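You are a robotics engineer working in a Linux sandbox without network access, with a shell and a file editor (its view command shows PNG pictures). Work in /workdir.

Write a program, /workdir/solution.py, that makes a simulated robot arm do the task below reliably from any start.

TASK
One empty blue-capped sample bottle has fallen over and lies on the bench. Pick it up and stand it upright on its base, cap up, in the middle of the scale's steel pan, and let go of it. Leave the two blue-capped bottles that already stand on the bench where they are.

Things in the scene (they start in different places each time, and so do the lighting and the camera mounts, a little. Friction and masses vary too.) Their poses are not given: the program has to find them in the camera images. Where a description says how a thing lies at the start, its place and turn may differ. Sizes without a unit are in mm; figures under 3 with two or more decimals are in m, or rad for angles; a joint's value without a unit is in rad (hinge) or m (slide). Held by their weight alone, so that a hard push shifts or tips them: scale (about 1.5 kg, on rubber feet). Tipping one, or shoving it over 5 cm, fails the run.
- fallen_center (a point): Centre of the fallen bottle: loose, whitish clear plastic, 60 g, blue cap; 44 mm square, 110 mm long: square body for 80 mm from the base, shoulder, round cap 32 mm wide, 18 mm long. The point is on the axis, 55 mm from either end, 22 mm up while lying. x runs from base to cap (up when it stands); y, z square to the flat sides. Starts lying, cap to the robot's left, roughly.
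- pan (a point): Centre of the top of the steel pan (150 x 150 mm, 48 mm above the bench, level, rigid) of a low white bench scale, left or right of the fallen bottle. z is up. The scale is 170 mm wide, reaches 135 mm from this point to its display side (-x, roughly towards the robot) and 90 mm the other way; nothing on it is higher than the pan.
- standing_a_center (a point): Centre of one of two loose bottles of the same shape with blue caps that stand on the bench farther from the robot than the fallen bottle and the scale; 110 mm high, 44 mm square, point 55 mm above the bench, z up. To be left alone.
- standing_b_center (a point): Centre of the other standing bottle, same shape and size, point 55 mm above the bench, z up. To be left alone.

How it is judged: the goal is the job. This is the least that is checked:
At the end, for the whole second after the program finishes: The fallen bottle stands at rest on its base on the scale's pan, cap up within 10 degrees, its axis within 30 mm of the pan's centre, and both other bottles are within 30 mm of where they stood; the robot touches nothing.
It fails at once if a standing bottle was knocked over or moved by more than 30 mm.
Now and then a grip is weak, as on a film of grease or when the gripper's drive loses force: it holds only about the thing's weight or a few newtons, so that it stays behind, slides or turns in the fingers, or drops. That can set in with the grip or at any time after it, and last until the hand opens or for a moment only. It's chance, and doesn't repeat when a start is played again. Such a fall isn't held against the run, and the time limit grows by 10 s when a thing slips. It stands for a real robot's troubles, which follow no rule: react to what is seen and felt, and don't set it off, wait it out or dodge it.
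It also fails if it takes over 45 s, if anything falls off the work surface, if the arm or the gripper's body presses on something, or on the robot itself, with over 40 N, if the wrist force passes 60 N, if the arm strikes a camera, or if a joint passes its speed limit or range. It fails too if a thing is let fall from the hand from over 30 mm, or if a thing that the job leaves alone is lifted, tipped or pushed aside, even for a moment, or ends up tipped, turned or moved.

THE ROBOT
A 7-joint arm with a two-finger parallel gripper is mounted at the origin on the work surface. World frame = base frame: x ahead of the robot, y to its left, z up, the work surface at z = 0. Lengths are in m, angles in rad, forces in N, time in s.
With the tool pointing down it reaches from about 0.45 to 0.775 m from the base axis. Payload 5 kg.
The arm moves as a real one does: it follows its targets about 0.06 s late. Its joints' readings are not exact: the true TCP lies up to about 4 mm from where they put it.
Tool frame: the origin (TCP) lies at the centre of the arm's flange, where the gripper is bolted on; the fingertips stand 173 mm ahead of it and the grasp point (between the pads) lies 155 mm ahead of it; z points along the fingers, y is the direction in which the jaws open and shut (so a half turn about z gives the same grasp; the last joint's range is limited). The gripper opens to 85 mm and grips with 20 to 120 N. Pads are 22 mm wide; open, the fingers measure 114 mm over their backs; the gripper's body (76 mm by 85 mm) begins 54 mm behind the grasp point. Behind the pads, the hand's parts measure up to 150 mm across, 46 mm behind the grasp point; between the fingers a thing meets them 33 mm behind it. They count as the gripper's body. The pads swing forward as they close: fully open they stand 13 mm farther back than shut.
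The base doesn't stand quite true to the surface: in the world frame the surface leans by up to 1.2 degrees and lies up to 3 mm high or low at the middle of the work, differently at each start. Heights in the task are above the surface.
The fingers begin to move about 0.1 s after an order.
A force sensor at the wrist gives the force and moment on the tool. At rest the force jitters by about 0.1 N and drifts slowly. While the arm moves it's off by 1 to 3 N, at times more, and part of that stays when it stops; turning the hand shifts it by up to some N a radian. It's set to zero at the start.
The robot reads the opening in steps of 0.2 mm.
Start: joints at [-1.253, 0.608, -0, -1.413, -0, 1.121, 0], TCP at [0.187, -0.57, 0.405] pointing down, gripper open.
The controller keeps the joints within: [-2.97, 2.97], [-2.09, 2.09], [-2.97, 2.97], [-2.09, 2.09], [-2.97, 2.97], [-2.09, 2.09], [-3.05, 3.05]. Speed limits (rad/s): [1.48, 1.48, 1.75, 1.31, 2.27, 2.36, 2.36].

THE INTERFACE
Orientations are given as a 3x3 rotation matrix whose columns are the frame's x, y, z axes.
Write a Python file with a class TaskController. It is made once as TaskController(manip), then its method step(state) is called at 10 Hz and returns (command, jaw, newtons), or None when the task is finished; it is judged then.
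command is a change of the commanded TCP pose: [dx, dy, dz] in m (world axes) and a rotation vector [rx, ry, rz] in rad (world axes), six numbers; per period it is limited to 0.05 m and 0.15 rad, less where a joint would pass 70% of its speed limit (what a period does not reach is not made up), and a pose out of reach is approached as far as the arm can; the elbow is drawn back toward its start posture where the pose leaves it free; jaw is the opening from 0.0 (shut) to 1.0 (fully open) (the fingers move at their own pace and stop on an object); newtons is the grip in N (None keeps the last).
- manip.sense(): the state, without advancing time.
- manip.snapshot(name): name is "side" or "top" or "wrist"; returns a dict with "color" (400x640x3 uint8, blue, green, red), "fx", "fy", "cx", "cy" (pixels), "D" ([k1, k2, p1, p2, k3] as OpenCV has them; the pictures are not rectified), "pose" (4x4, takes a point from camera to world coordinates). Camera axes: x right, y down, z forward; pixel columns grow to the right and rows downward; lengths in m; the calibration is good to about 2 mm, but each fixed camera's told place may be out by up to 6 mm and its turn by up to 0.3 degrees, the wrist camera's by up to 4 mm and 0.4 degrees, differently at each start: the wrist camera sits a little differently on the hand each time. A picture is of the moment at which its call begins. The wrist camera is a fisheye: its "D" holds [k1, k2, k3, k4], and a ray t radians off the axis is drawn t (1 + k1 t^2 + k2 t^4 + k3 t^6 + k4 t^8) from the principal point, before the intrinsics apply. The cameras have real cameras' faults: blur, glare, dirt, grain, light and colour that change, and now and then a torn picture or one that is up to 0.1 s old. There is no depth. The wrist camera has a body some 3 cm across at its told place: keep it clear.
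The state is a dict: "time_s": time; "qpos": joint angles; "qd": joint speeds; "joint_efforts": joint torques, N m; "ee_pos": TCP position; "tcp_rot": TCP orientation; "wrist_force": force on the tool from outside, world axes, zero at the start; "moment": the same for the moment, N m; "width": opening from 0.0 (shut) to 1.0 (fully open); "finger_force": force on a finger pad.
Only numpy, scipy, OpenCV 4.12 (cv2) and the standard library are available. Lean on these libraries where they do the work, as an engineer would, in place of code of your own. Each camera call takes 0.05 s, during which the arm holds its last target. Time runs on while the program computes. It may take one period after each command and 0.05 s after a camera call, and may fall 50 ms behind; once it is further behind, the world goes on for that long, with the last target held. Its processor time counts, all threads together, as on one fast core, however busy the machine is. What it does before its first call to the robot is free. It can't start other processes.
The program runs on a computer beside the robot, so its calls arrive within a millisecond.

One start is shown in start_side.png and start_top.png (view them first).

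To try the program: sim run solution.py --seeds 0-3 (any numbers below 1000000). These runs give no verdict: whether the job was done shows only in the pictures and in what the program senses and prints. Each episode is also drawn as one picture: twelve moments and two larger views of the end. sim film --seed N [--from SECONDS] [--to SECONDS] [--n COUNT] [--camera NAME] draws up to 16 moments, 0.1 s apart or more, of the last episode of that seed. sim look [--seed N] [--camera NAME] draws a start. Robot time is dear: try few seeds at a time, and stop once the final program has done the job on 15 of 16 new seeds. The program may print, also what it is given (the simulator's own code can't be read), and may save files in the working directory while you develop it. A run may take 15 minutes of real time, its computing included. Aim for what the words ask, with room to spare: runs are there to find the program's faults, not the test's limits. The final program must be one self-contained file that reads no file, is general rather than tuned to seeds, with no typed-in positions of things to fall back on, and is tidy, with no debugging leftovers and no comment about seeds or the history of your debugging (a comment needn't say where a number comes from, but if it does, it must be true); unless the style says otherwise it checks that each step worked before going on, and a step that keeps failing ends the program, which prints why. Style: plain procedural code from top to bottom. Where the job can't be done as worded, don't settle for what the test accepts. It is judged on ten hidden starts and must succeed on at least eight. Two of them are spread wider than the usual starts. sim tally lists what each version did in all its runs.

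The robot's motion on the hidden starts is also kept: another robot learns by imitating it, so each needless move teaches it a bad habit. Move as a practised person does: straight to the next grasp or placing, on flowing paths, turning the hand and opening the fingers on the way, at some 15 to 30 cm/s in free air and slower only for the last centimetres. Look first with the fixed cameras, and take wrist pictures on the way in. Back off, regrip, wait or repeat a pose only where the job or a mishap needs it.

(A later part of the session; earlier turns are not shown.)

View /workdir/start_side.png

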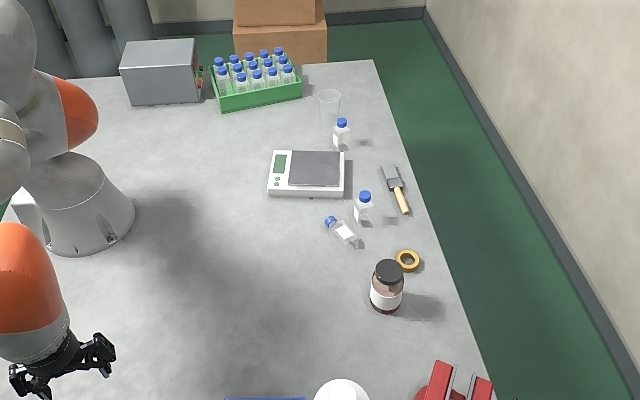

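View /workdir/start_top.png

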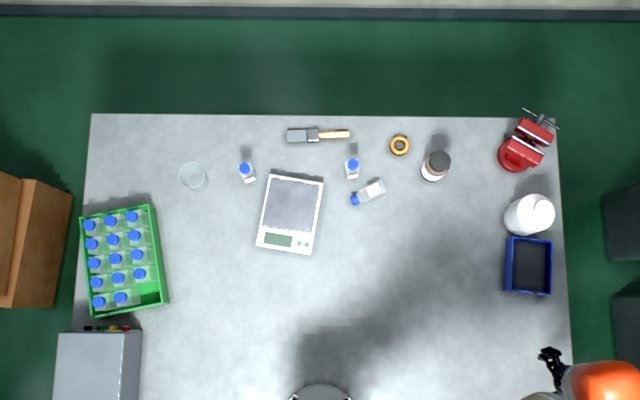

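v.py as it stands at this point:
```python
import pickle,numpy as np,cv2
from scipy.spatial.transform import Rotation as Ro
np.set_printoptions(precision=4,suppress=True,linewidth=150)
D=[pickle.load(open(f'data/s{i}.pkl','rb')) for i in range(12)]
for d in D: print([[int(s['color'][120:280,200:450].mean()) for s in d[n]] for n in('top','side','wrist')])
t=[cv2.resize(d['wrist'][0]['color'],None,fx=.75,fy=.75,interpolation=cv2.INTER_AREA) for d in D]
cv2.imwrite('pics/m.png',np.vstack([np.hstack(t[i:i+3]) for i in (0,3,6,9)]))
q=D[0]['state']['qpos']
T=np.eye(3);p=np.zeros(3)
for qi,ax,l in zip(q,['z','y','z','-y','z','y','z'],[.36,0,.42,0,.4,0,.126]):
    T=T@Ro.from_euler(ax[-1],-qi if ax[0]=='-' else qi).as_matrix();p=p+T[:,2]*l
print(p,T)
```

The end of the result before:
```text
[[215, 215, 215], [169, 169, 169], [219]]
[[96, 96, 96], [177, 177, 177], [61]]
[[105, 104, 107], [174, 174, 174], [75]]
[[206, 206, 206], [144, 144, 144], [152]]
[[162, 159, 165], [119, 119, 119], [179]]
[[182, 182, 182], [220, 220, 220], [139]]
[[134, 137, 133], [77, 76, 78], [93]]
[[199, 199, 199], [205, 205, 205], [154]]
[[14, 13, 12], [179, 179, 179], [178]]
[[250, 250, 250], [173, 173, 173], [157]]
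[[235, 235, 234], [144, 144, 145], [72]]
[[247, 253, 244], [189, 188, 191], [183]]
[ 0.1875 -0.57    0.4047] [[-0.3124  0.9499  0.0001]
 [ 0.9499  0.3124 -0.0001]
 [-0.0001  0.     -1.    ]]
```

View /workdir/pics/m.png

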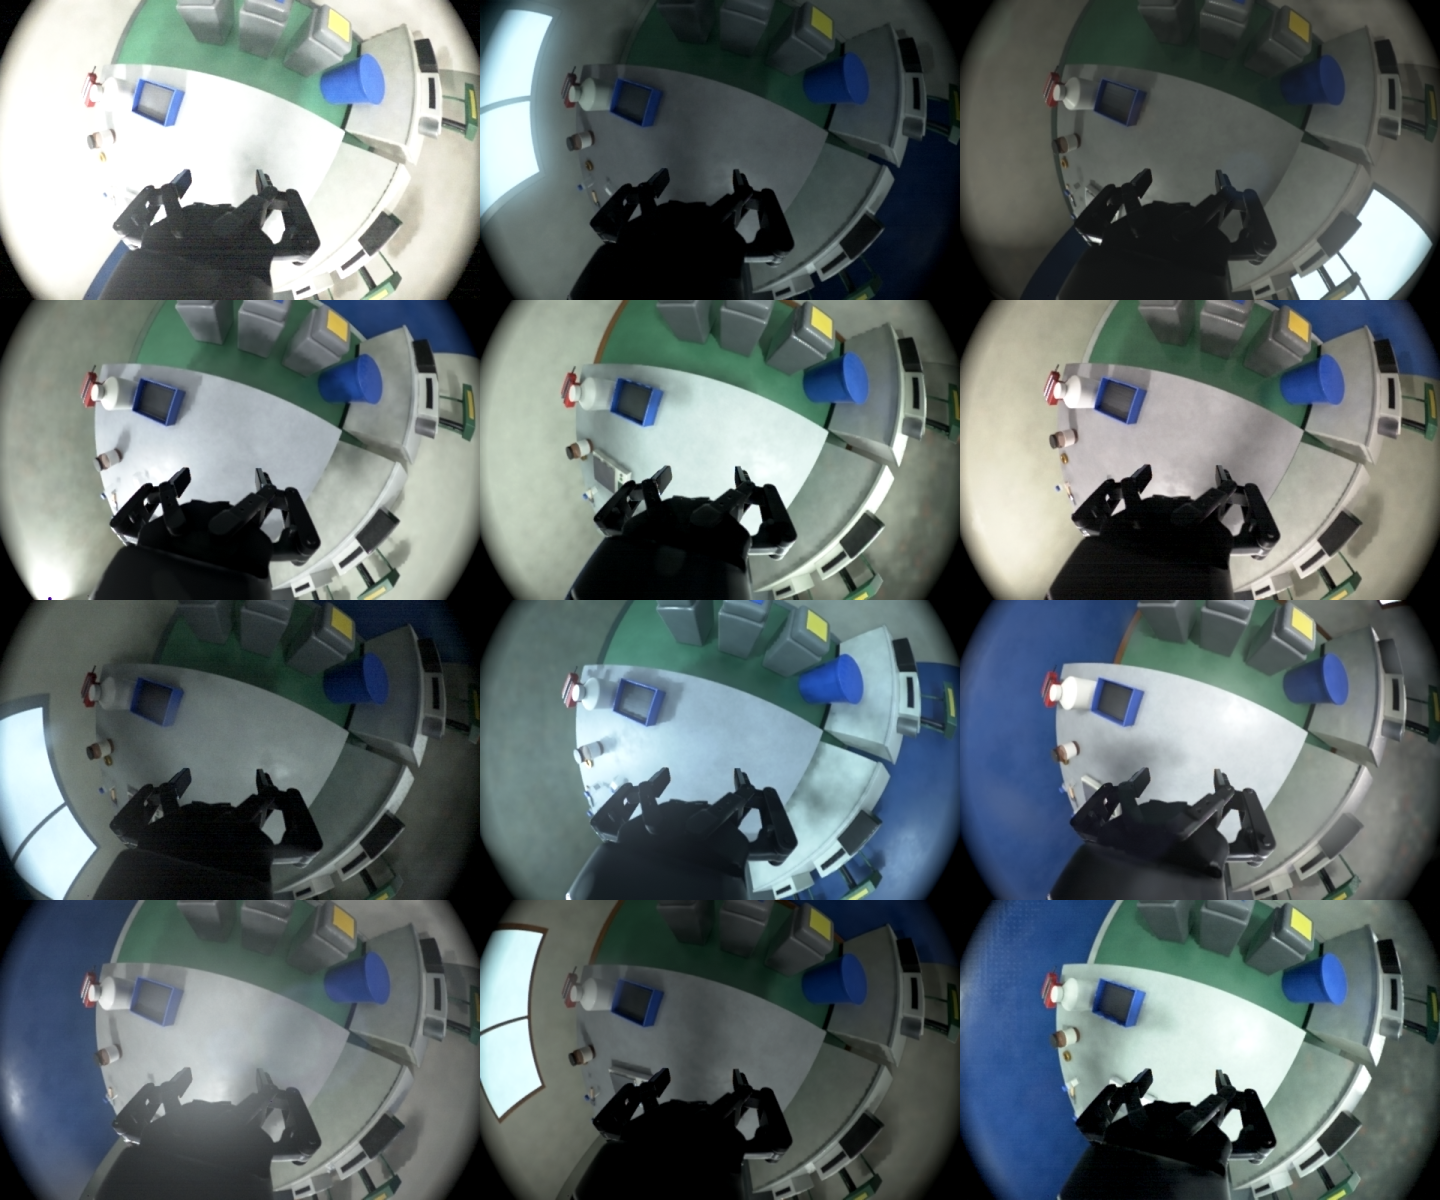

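```bash
cd /workdir; cat > g.py <<'E'
import pickle,numpy as np,cv2
np.set_printoptions(precision=4,suppress=True,linewidth=150)
def project(cam,p):
    q=(p-cam['pose'][:3,3])@cam['pose'][:3,:3];k=cam['D']
    x,y,z=q[...,0],q[...,1],q[...,2]
    if len(k)==4:
        r=np.hypot(x,y)+1e-9;t=np.arctan2(r,z);s=t*(1+k[0]*t**2+k[1]*t**4)/r
    else:
        r2=(x*x+y*y)/z/z;s=(1+k[0]*r2+k[1]*r2*r2)/z
    return np.stack([x*s*cam['fx']+cam['cx'],y*s*cam['fy']+cam['cy']],-1).astype(np.float32)
def rect(cam,c,z,h,res,yaw=0):
    u=np.arange(-h,h,res);X,Y=np.meshgrid(u,-u)
    P=np.stack([c[0]+X*np.cos(yaw)-Y*np.sin(yaw),c[1]+X*np.sin(yaw)+Y*np.cos(yaw),X*0+z],-1)
    return cv2.remap(cam['color'],project(cam,P),None,cv2.INTER_CUBIC)
E
cat > v.py <<'E'
from g import *
D=[pickle.load(open(f'data/s{i}.pkl','rb')) for i in range(12)]
rows=[]
for i,c in((6,(.55,-.09)),(8,(.52,-.15))):
    rows.append(np.hstack([rect(D[i][n][0] if (i,n)!=(8,'top') else dict(D[i][n][0],color=cv2.convertScaleAbs(D[i][n][0]['color'],alpha=4)),c,.044,.175,.0005) for n in('top','side')]))
cv2.imwrite('pics/m.png',np.vstack(rows))
t=[]
for d in D:
  for n in('top','side'):
    cam=d[n][0];u=np.arange(.25,.9,.003);v=np.arange(.55,-.55,-.003);X,Y=np.meshgrid(u,v)
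    im=cv2.GaussianBlur(cam['color'].astype(np.float32),(0,0),1);m=np.median(im[120:280,200:450]);L=np.log(im+.15*m+3)
    b=L[...,0]-.6*L[...,2]-.4*L[...,1];b-=np.median(b[120:280,200:450])
    t.append(cv2.remap(np.clip(b*300+30,0,255).astype(np.uint8),project(cam,np.stack([X,Y,X*0+.022],-1)),None,1))
cv2.imwrite('pics/m2.png',np.vstack([np.hstack(t[i:i+8]) for i in (0,8,16)]))
E
python3 v.py
```

View /workdir/pics/m.png

View /workdir/pics/m2.png

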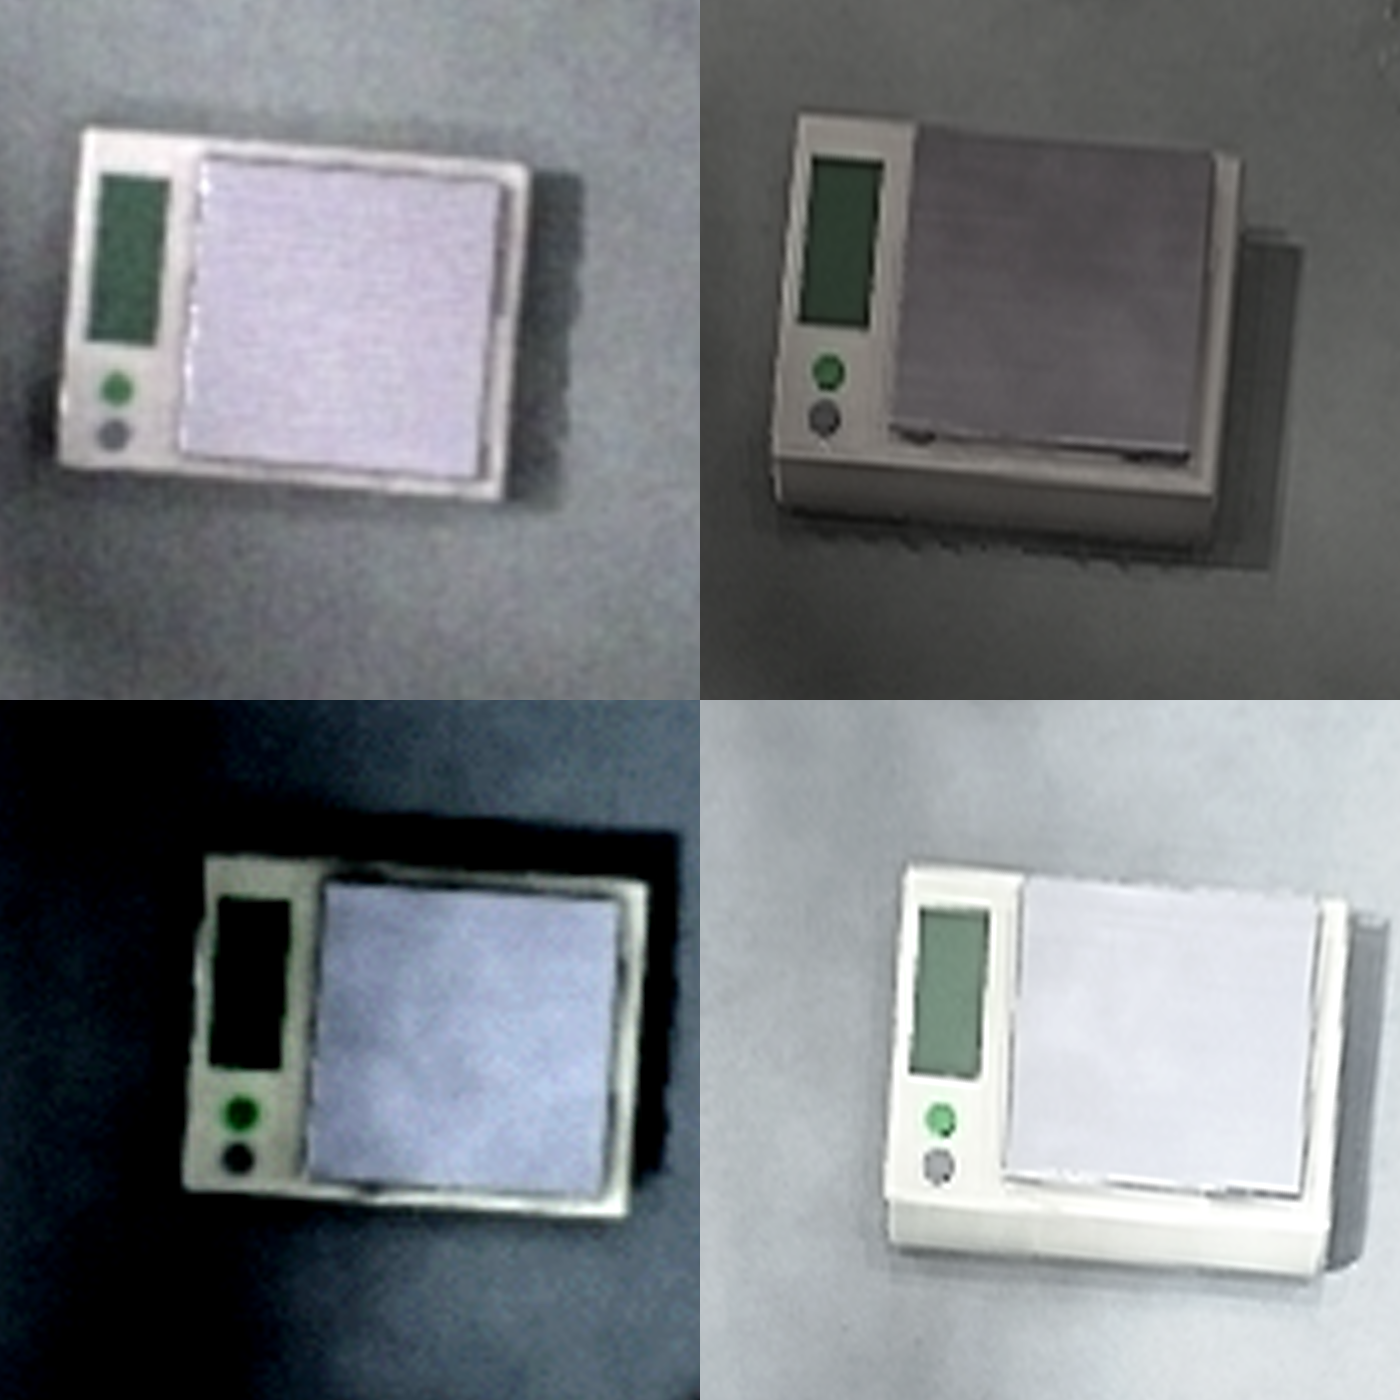

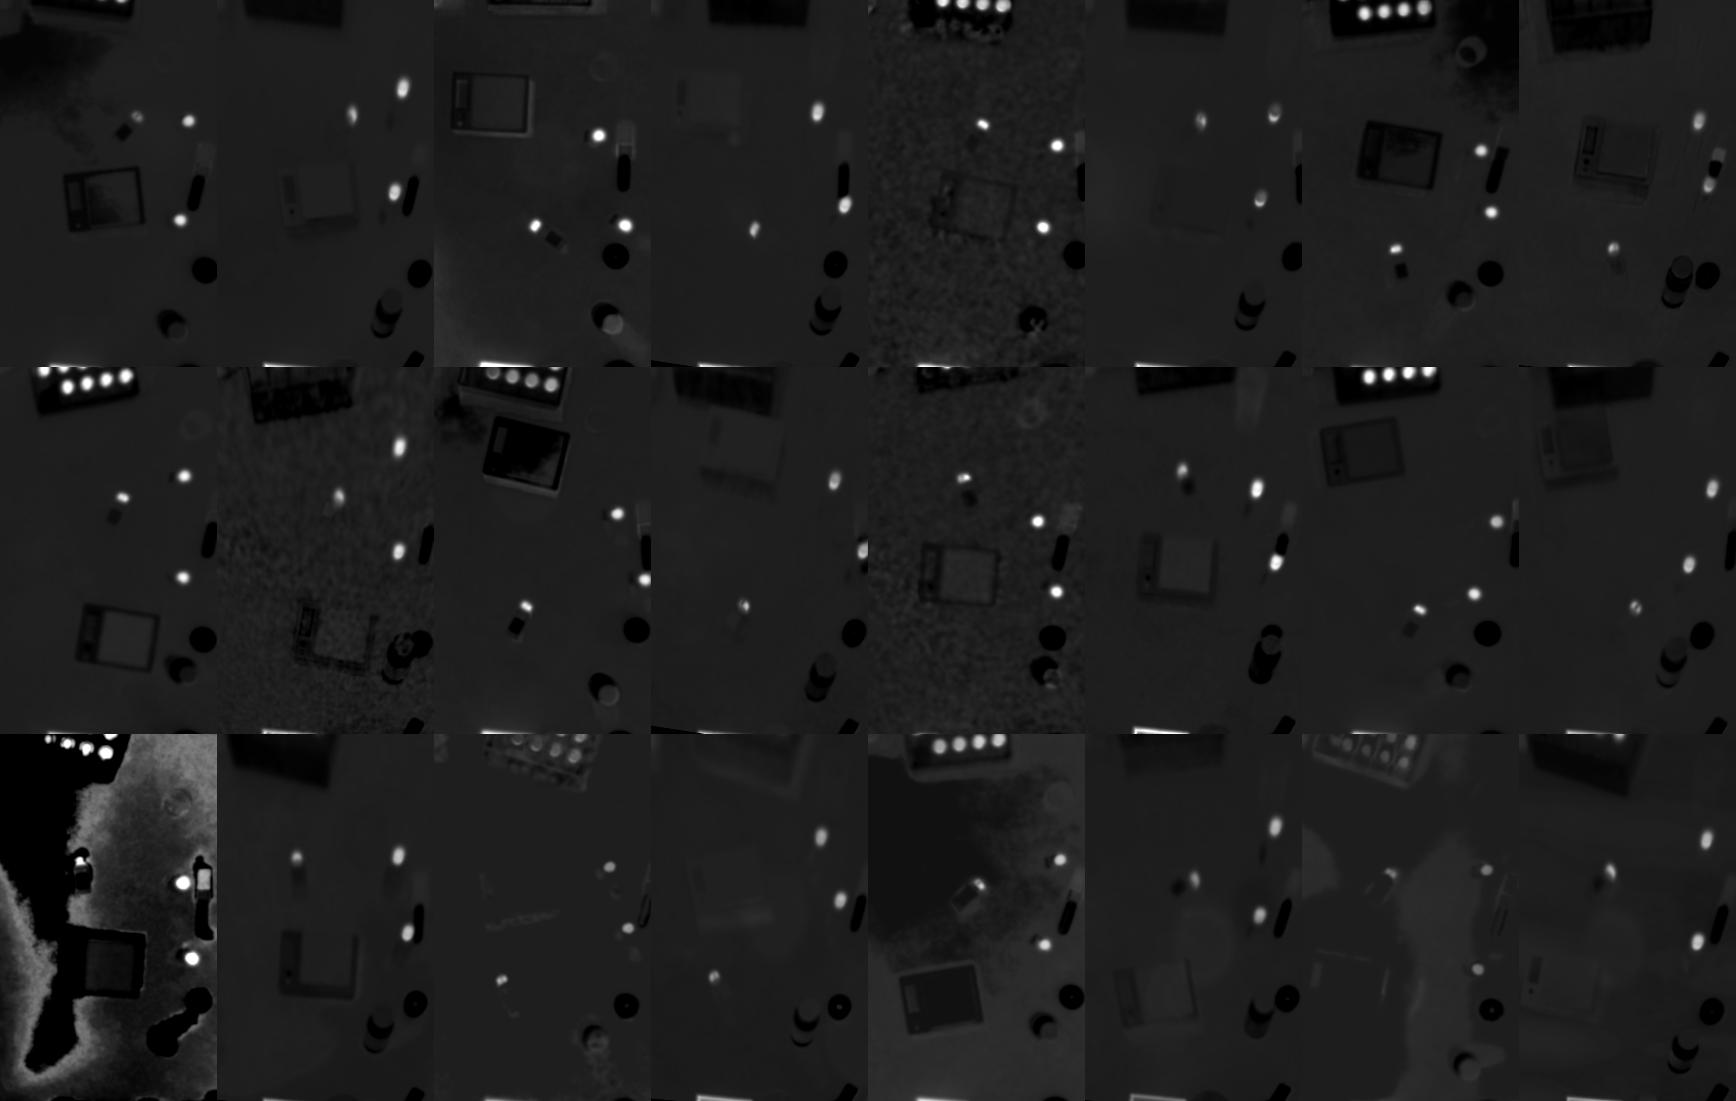

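```bash
cd /workdir; cat > per.py <<'E'
import cv2
import numpy as np

UP = np.array([0.0, 0.0, 1.0])
HALF = 0.022
CAP_AT = 0.101
PAN_Z = 0.048
CASE_Z = 0.038
DISPLAY = np.array([-0.109, 0.020, CASE_Z])


def project(view, points):
    q = (points - view["pose"][:3, 3]) @ view["pose"][:3, :3]
    x, y, z, k = q[..., 0], q[..., 1], q[..., 2], view["D"]
    if len(k) == 4:
        r = np.hypot(x, y) + 1e-9
        t = np.arctan2(r, z)
        s = t * np.polyval([*k[::-1], 1.0], t * t) / r
    else:
        s = np.polyval([k[4], k[1], k[0], 1.0], (x * x + y * y) / (z * z)) / z
    return np.stack([x * s * view["fx"] + view["cx"], y * s * view["fy"] + view["cy"]], -1).astype(np.float32)


def ray(view, pixel):
    K = np.array([[view["fx"], 0, view["cx"]], [0, view["fy"], view["cy"]], [0, 0, 1]])
    undistort = cv2.fisheye.undistortPoints if len(view["D"]) == 4 else cv2.undistortPoints
    d = view["pose"][:3, :3] @ np.append(undistort(np.array([[pixel]], float), K, view["D"]), 1.0)
    return d / np.linalg.norm(d)


def at_height(view, pixel, z):
    eye, d = view["pose"][:3, 3], ray(view, pixel)
    return eye + d * (z - eye[2]) / d[2]


def prepare(view):
    image = cv2.GaussianBlur(view["color"].astype(np.float32), (0, 0), 0.8)
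    b, g, r = cv2.split(image)
    grey = (b + g + r) / 3
    middle = np.s_[100:300:3, 180:460:3]
    floor = 0.15 * float(np.median(grey[middle])) + 4
    b, g, r = (cv2.log(c + floor) for c in (b, g, r))
    gx, gy = cv2.Sobel(grey, -1, 1, 0), cv2.Sobel(grey, -1, 0, 1)
    power = gx * gx + gy * gy
    power += 9 * float(np.median(power[middle])) + 100
    edges = cv2.GaussianBlur(cv2.merge([(gx * gx - gy * gy) / power, 2 * gx * gy / power]), (0, 0), 0.8)
    return dict(view, blue=b - 0.4 * g - 0.6 * r, green=g - 0.4 * b - 0.6 * r, edges=edges)


def outline(corners, step, closed=True):
    corners = np.array(corners, float)
    pieces = []
    for a, b in zip(corners, np.roll(corners, -1, 0) if closed else corners[1:]):
        cuts = np.linspace(a, b, max(1, round(np.linalg.norm(b - a) / step)) + 1)
        pieces.append(np.stack([cuts[:-1], cuts[1:]], 1))
    return np.concatenate(pieces)


def rectangle(x0, x1, y0, y1, z, step):
    return outline([(x0, y0, z), (x1, y0, z), (x1, y1, z), (x0, y1, z)], step)


SCALE_EDGES = np.concatenate([rectangle(-0.075, 0.075, -0.075, 0.075, PAN_Z, 0.025),
                              rectangle(-0.135, 0.090, -0.085, 0.085, CASE_Z, 0.03),
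                              rectangle(-0.126, -0.092, -0.022, 0.062, CASE_Z, 0.01)])
B0, B1 = -CAP_AT, 0.080 - CAP_AT
BODY_EDGES = np.concatenate([rectangle(B0, B1, -HALF, HALF, HALF, 0.011), rectangle(B0, B1, -HALF, HALF, -HALF, 0.022),
                             outline([(B0, HALF, HALF), (B0, HALF, -HALF)], 0.015, False),
                             outline([(B0, -HALF, HALF), (B0, -HALF, -HALF)], 0.015, False),
                             rectangle(-0.083, -0.043, -0.016, 0.016, HALF, 0.008)])


def frames(yaw, pitch):
    cy, sy, cp, sp = np.cos(yaw), np.sin(yaw), np.cos(pitch), np.sin(pitch)
    return np.stack([cp * cy, -sy, -sp * cy, cp * sy, cy, -sp * sy, sp, 0 * sp, cp], -1).reshape(*np.shape(yaw), 3, 3)


def edge_score(view, model, poses):
    points = model.reshape(-1, 3) @ frames(poses[:, 3], poses[:, 4]).transpose(0, 2, 1) + poses[:, None, :3]
    pixels = project(view, points)
    a, b = pixels[:, 0::2], pixels[:, 1::2]
    found = cv2.remap(view["edges"], (a + b) / 2, None, cv2.INTER_LINEAR)
    dx, dy = (b - a)[..., 0], (b - a)[..., 1]
    return ((found[..., 0] * (dy * dy - dx * dx) - 2 * found[..., 1] * dx * dy) / (dx * dx + dy * dy + 0.1)).mean(1)


def grid(*axes):
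    return np.stack(np.meshgrid(*axes, indexing="ij"), -1).reshape(-1, len(axes))


def refine(view, model, pose, steps, reach=2):
    offsets = grid(*[np.arange(-reach, reach + 1) * s if s else [0.0] for s in steps])
    for zoom in (1.0, 0.35):
        poses = pose + zoom * offsets
        scores = edge_score(view, model, poses)
        pose = poses[scores.argmax()]
    return pose, scores.max()


def spots(view, colour, z, size, least):
    image = cv2.GaussianBlur(view[colour], (0, 0), size / 12)
    image = cv2.morphologyEx(image, cv2.MORPH_TOPHAT, np.ones((size, size), np.uint8))
    corners = project(view, np.array([(0.22, -0.46, z), (0.88, -0.46, z), (0.88, 0.46, z), (0.22, 0.46, z)]))
    area = cv2.fillConvexPoly(np.zeros(image.shape, np.uint8), corners.astype(np.int32), 1)
    rows, cols = np.nonzero((image == cv2.dilate(image, np.ones((size, size), np.uint8))) & (image > least) & (area > 0))
    found = []
    for i in np.argsort(-image[rows, cols])[:12]:
        v, u = max(rows[i] - size // 2, 0), max(cols[i] - size // 2, 0)
        m = cv2.moments(np.clip(image[v:v + size, u:u + size] / image[rows[i], cols[i]] - 0.35, 0, 0.3))
        found.append((u + m["m10"] / m["m00"], v + m["m01"] / m["m00"]))
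    return found


def find_scale(views):
    displays = np.array([at_height(v, p, CASE_Z) for v in views for p in spots(v, "green", CASE_Z, 23, 0.015)[:6]])
    yaws = np.radians(np.arange(-48, 49, 3.0))
    turned = frames(yaws, 0 * yaws) @ DISPLAY
    poses = np.array([[*(d - t), yaw, 0] for d in displays for yaw, t in zip(yaws, turned)])
    scores = sum(edge_score(v, SCALE_EDGES, poses) for v in views).reshape(len(displays), -1)
    best = None
    for i in np.argsort(-scores.max(1))[:3]:
        guess = poses[i * len(yaws) + scores[i].argmax()]
        fits = [refine(v, SCALE_EDGES, guess, (0.004, 0.004, 0, 0.025, 0), 3) for v in views]
        total = sum(s for _, s in fits)
        if best is None or total > best[0]:
            best = total, fits
    return best


def find_caps(views):
    top, side = ([(v, p) for p in spots(v, "blue", 0.06, 19, 0.13)] for v in views)
    return top, side
E
cat > v.py <<'E'
from per import *
import pickle,time
np.set_printoptions(precision=3,suppress=True,linewidth=170)
for i in range(12):
    d=pickle.load(open(f'data/s{i}.pkl','rb'));t=time.process_time()
    V=[prepare(d[n][0]) for n in('top','side')];t1=time.process_time()
    b=find_scale(V);t2=time.process_time()
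    print(i,'%.3f %.3f'%(t1-t,t2-t1),[(p[[0,1,3]],round(float(s),2)) for p,s in b[1]])
    for c in find_caps(V):
        print('   ',[(at_height(v,p,.022)[:2],at_height(v,p,.103)[:2]) for v,p in c].__repr__().replace('array',''))
        v=c[0][0];k=min(c,key=lambda x:at_height(*x,.022)[0]+abs(at_height(*x,.022)[1]))
        P=at_height(*k,.022)+grid([-.003,0,.003],[-.003,0,.003],[0]);y=np.radians(np.arange(0,360,3))
        poses=np.array([[*p,a,0] for a in y for p in P]);s=edge_score(v,BODY_EDGES,poses).reshape(len(y),-1).max(1)
        j=s.argmax();print('      yaw',j*3,s[j].round(2),np.roll(s,-j)[7:-7].max().round(2))
E
OMP_NUM_THREADS=1 python3 v.py
```

```text
0 0.110 0.147 [(array([ 0.582, -0.043,  0.111]), 0.76), (array([ 0.577, -0.043,  0.102]), 0.76)]
    [(([ 0.79 , -0.109]), ([ 0.769, -0.104])), (([0.815, 0.188]), ([0.794, 0.179])), (([ 0.865, -0.261]), ([ 0.841, -0.248])), (([0.661, 0.201]), ([0.647, 0.191]))]
      yaw 45 0.48 0.08
    [(([0.806, 0.285]), ([0.784, 0.18 ])), (([ 0.781, -0.026]), ([ 0.761, -0.105])), (([0.657, 0.208]), ([0.647, 0.109])), (([ 0.856, -0.271]), ([ 0.83, -0.33]))]
      yaw 267 0.13 0.13
1 0.039 0.138 [(array([ 0.44 ,  0.242, -0.044]), 0.86), (array([ 0.448,  0.23 , -0.061]), 0.73)]
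    [(([ 0.823, -0.125]), ([ 0.801, -0.118])), (([0.743, 0.144]), ([0.726, 0.139])), (([ 0.553, -0.126]), ([ 0.545, -0.118])), (([ 0.795, -0.218]), ([ 0.775, -0.206]))]
      yaw 144 0.53 0.08
    [(([ 0.83 , -0.065]), ([ 0.808, -0.137])), (([0.748, 0.213]), ([0.733, 0.119])), (([ 0.558, -0.137]), ([ 0.558, -0.203])), (([ 0.802, -0.244]), ([ 0.782, -0.302]))]
      yaw 144 0.45 0.17
2 0.027 0.139 [(array([ 0.589, -0.071, -0.227]), 0.81), (array([ 0.591, -0.067, -0.218]), 0.65)]
    [(([ 0.774, -0.13 ]), ([ 0.754, -0.123])), (([0.816, 0.115]), ([0.794, 0.11 ])), (([0.594, 0.178]), ([0.583, 0.17 ])), (([ 0.876, -0.214]), ([ 0.852, -0.203]))]
      yaw 60 0.36 0.06
    [(([ 0.774, -0.055]), ([ 0.754, -0.128])), (([0.815, 0.198]), ([0.792, 0.105])), (([0.599, 0.189]), ([0.594, 0.096])), (([ 0.874, -0.225]), ([ 0.847, -0.285]))]
      yaw 60 0.31 0.19
3 0.032 0.144 [(array([ 0.564,  0.082, -0.173]), 0.75), (array([ 0.567,  0.075, -0.166]), 0.71)]
    [(([ 0.817, -0.086]), ([ 0.794, -0.081])), (([ 0.53 , -0.196]), ([ 0.521, -0.186])), (([0.786, 0.099]), ([0.765, 0.095])), (([ 0.813, -0.271]), ([ 0.791, -0.257]))]
      yaw 102 0.44 0.12
    [(([ 0.53 , -0.192]), ([ 0.527, -0.256])), (([0.788, 0.186]), ([0.764, 0.091])), (([ 0.813, -0.283]), ([ 0.787, -0.339])), (([ 0.817, -0.008]), ([ 0.79 , -0.086]))]
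      yaw 102 0.44 0.19
4 0.027 0.157 [(array([ 0.624, -0.262, -0.157]), 0.68), (array([ 0.621, -0.267, -0.182]), 0.54)]
    [(([0.802, 0.224]), ([0.782, 0.214])), (([ 0.798, -0.08 ]), ([ 0.778, -0.075])), (([0.618, 0.16 ]), ([0.607, 0.153])), (([ 0.856, -0.268]), ([ 0.833, -0.254]))]
      yaw 66 0.51 0.24
    [(([0.796, 0.31 ]), ([0.778, 0.209])), (([ 0.794, -0.003]), ([ 0.776, -0.08 ])), (([ 0.856, -0.283]), ([ 0.833, -0.339])), (([0.616, 0.163]), ([0.612, 0.073])), (([ 0.804, -0.304]), ([ 0.785, -0.358])), (([ 0.773, -0.365]), ([ 0.757, -0.414]))]
      yaw 66 0.19 0.06
5 0.024 0.150 [(array([ 0.547,  0.284, -0.232]), 0.75), (array([ 0.543,  0.295, -0.232]), 0.54)]
    [(([ 0.882, -0.087]), ([ 0.857, -0.082])), (([0.799, 0.111]), ([0.778, 0.106])), (([ 0.527, -0.167]), ([ 0.519, -0.159])), (([ 0.857, -0.239]), ([ 0.833, -0.227]))]
      yaw 60 0.42 0.09
    [(([ 0.887, -0.001]), ([ 0.857, -0.081])), (([ 0.533, -0.166]), ([ 0.532, -0.233])), (([0.799, 0.207]), ([0.776, 0.11 ])), (([ 0.858, -0.25 ]), ([ 0.83 , -0.309]))]
      yaw 57 0.33 0.14
6 0.025 0.152 [(array([ 0.545, -0.073, -0.082]), 0.75), (array([ 0.55 , -0.063, -0.098]), 0.77)]
    [(([0.758, 0.088]), ([0.742, 0.084])), (([ 0.814, -0.123]), ([ 0.795, -0.117])), (([0.538, 0.219]), ([0.532, 0.208])), (([ 0.803, -0.263]), ([ 0.784, -0.25 ])), (([ 0.787, -0.309]), ([ 0.769, -0.293]))]
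      yaw 102 0.45 0.08
    [(([ 0.821, -0.036]), ([ 0.8  , -0.112])), (([0.765, 0.184]), ([0.748, 0.091])), (([0.541, 0.242]), ([0.542, 0.144])), (([ 0.792, -0.278]), ([ 0.773, -0.334]))]
      yaw 102 0.23 0.03
7 0.026 0.154 [(array([0.454, 0.298, 0.168]), 0.82), (array([0.446, 0.307, 0.159]), 0.76)]
    [(([ 0.766, -0.129]), ([ 0.745, -0.124])), (([ 0.602, -0.177]), ([ 0.589, -0.169])), (([0.833, 0.087]), ([0.808, 0.082])), (([ 0.803, -0.249]), ([ 0.78 , -0.237]))]
      yaw 57 0.34 0.26
    [(([ 0.759, -0.043]), ([ 0.738, -0.121])), (([0.828, 0.185]), ([0.802, 0.089])), (([ 0.599, -0.169]), ([ 0.591, -0.237])), (([ 0.798, -0.258]), ([ 0.774, -0.318]))]
      yaw 63 0.31 0.17
8 0.025 0.159 [(array([ 0.577, -0.145, -0.07 ]), 0.75), (array([ 0.575, -0.148, -0.086]), 0.74)]
    [(([ 0.825, -0.122]), ([ 0.804, -0.115])), (([0.798, 0.104]), ([0.778, 0.101])), (([ 0.846, -0.249]), ([ 0.824, -0.235])), (([0.489, 0.168]), ([0.485, 0.162])), (([0.86 , 0.121]), ([0.838, 0.116])), (([0.231, 0.15 ]), ([0.239, 0.144])), (([ 0.314, -0.446]), ([ 0.318, -0.423])), (([ 0.447, -0.438]), ([ 0.445, -0.415])), (([ 0.406, -0.466]), ([ 0.406, -0.441])), (([ 0.496, -0.321]), ([ 0.491, -0.304])), (([0.898, 0.051]), ([0.874, 0.05 ])), (([ 0.408, -0.156]), ([ 0.408, -0.147]))]
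      yaw 102 0.06 0.04
    [(([ 0.821, -0.046]), ([ 0.8  , -0.119])), (([0.793, 0.185]), ([0.775, 0.094])), (([0.488, 0.182]), ([0.494, 0.092])), (([ 0.844, -0.26 ]), ([ 0.822, -0.316]))]
      yaw 93 0.45 0.06
9 0.028 0.158 [(array([0.517, 0.092, 0.182]), 0.37), (array([0.502, 0.099, 0.198]), 0.69)]
    [(([ 0.831, -0.031]), ([ 0.81 , -0.028])), (([ 0.452, -0.186]), ([ 0.449, -0.176])), (([0.776, 0.153]), ([0.757, 0.147])), (([ 0.826, -0.264]), ([ 0.805, -0.25 ]))]
      yaw 114 0.18 0.1
    [(([0.817, 0.053]), ([ 0.797, -0.027])), (([0.759, 0.242]), ([0.744, 0.147])), (([ 0.437, -0.176]), ([ 0.447, -0.238])), (([ 0.814, -0.268]), ([ 0.794, -0.322]))]
      yaw 117 0.47 0.12
10 0.025 0.151 [(array([ 0.491, -0.239,  0.18 ]), 0.65), (array([ 0.487, -0.234,  0.163]), 0.76)]
    [(([ 0.779, -0.081]), ([ 0.762, -0.077])), (([0.826, 0.174]), ([0.806, 0.166])), (([0.585, 0.099]), ([0.577, 0.095])), (([ 0.859, -0.239]), ([ 0.838, -0.228]))]
      yaw 42 0.33 0.22
    [(([0.82 , 0.272]), ([0.8  , 0.175])), (([0.773, 0.008]), ([ 0.757, -0.069])), (([0.579, 0.116]), ([0.578, 0.031])), (([ 0.856, -0.242]), ([ 0.833, -0.3  ]))]
      yaw 42 0.35 0.11
11 0.024 0.153 [(array([ 0.398, -0.21 , -0.183]), 0.15), (array([ 0.404, -0.21 , -0.192]), 0.47)]
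    [(([0.803, 0.144]), ([0.781, 0.138])), (([ 0.777, -0.155]), ([ 0.756, -0.146])), (([0.517, 0.134]), ([0.509, 0.129])), (([0.555, 0.465]), ([0.545, 0.444]))]
      yaw 54 0.23 0.13
    [(([ 0.785, -0.073]), ([ 0.765, -0.144])), (([0.812, 0.233]), ([0.79 , 0.139])), (([0.525, 0.141]), ([0.526, 0.054])), (([ 0.827, -0.283]), ([ 0.804, -0.337]))]
      yaw 57 0.26 0.09
```

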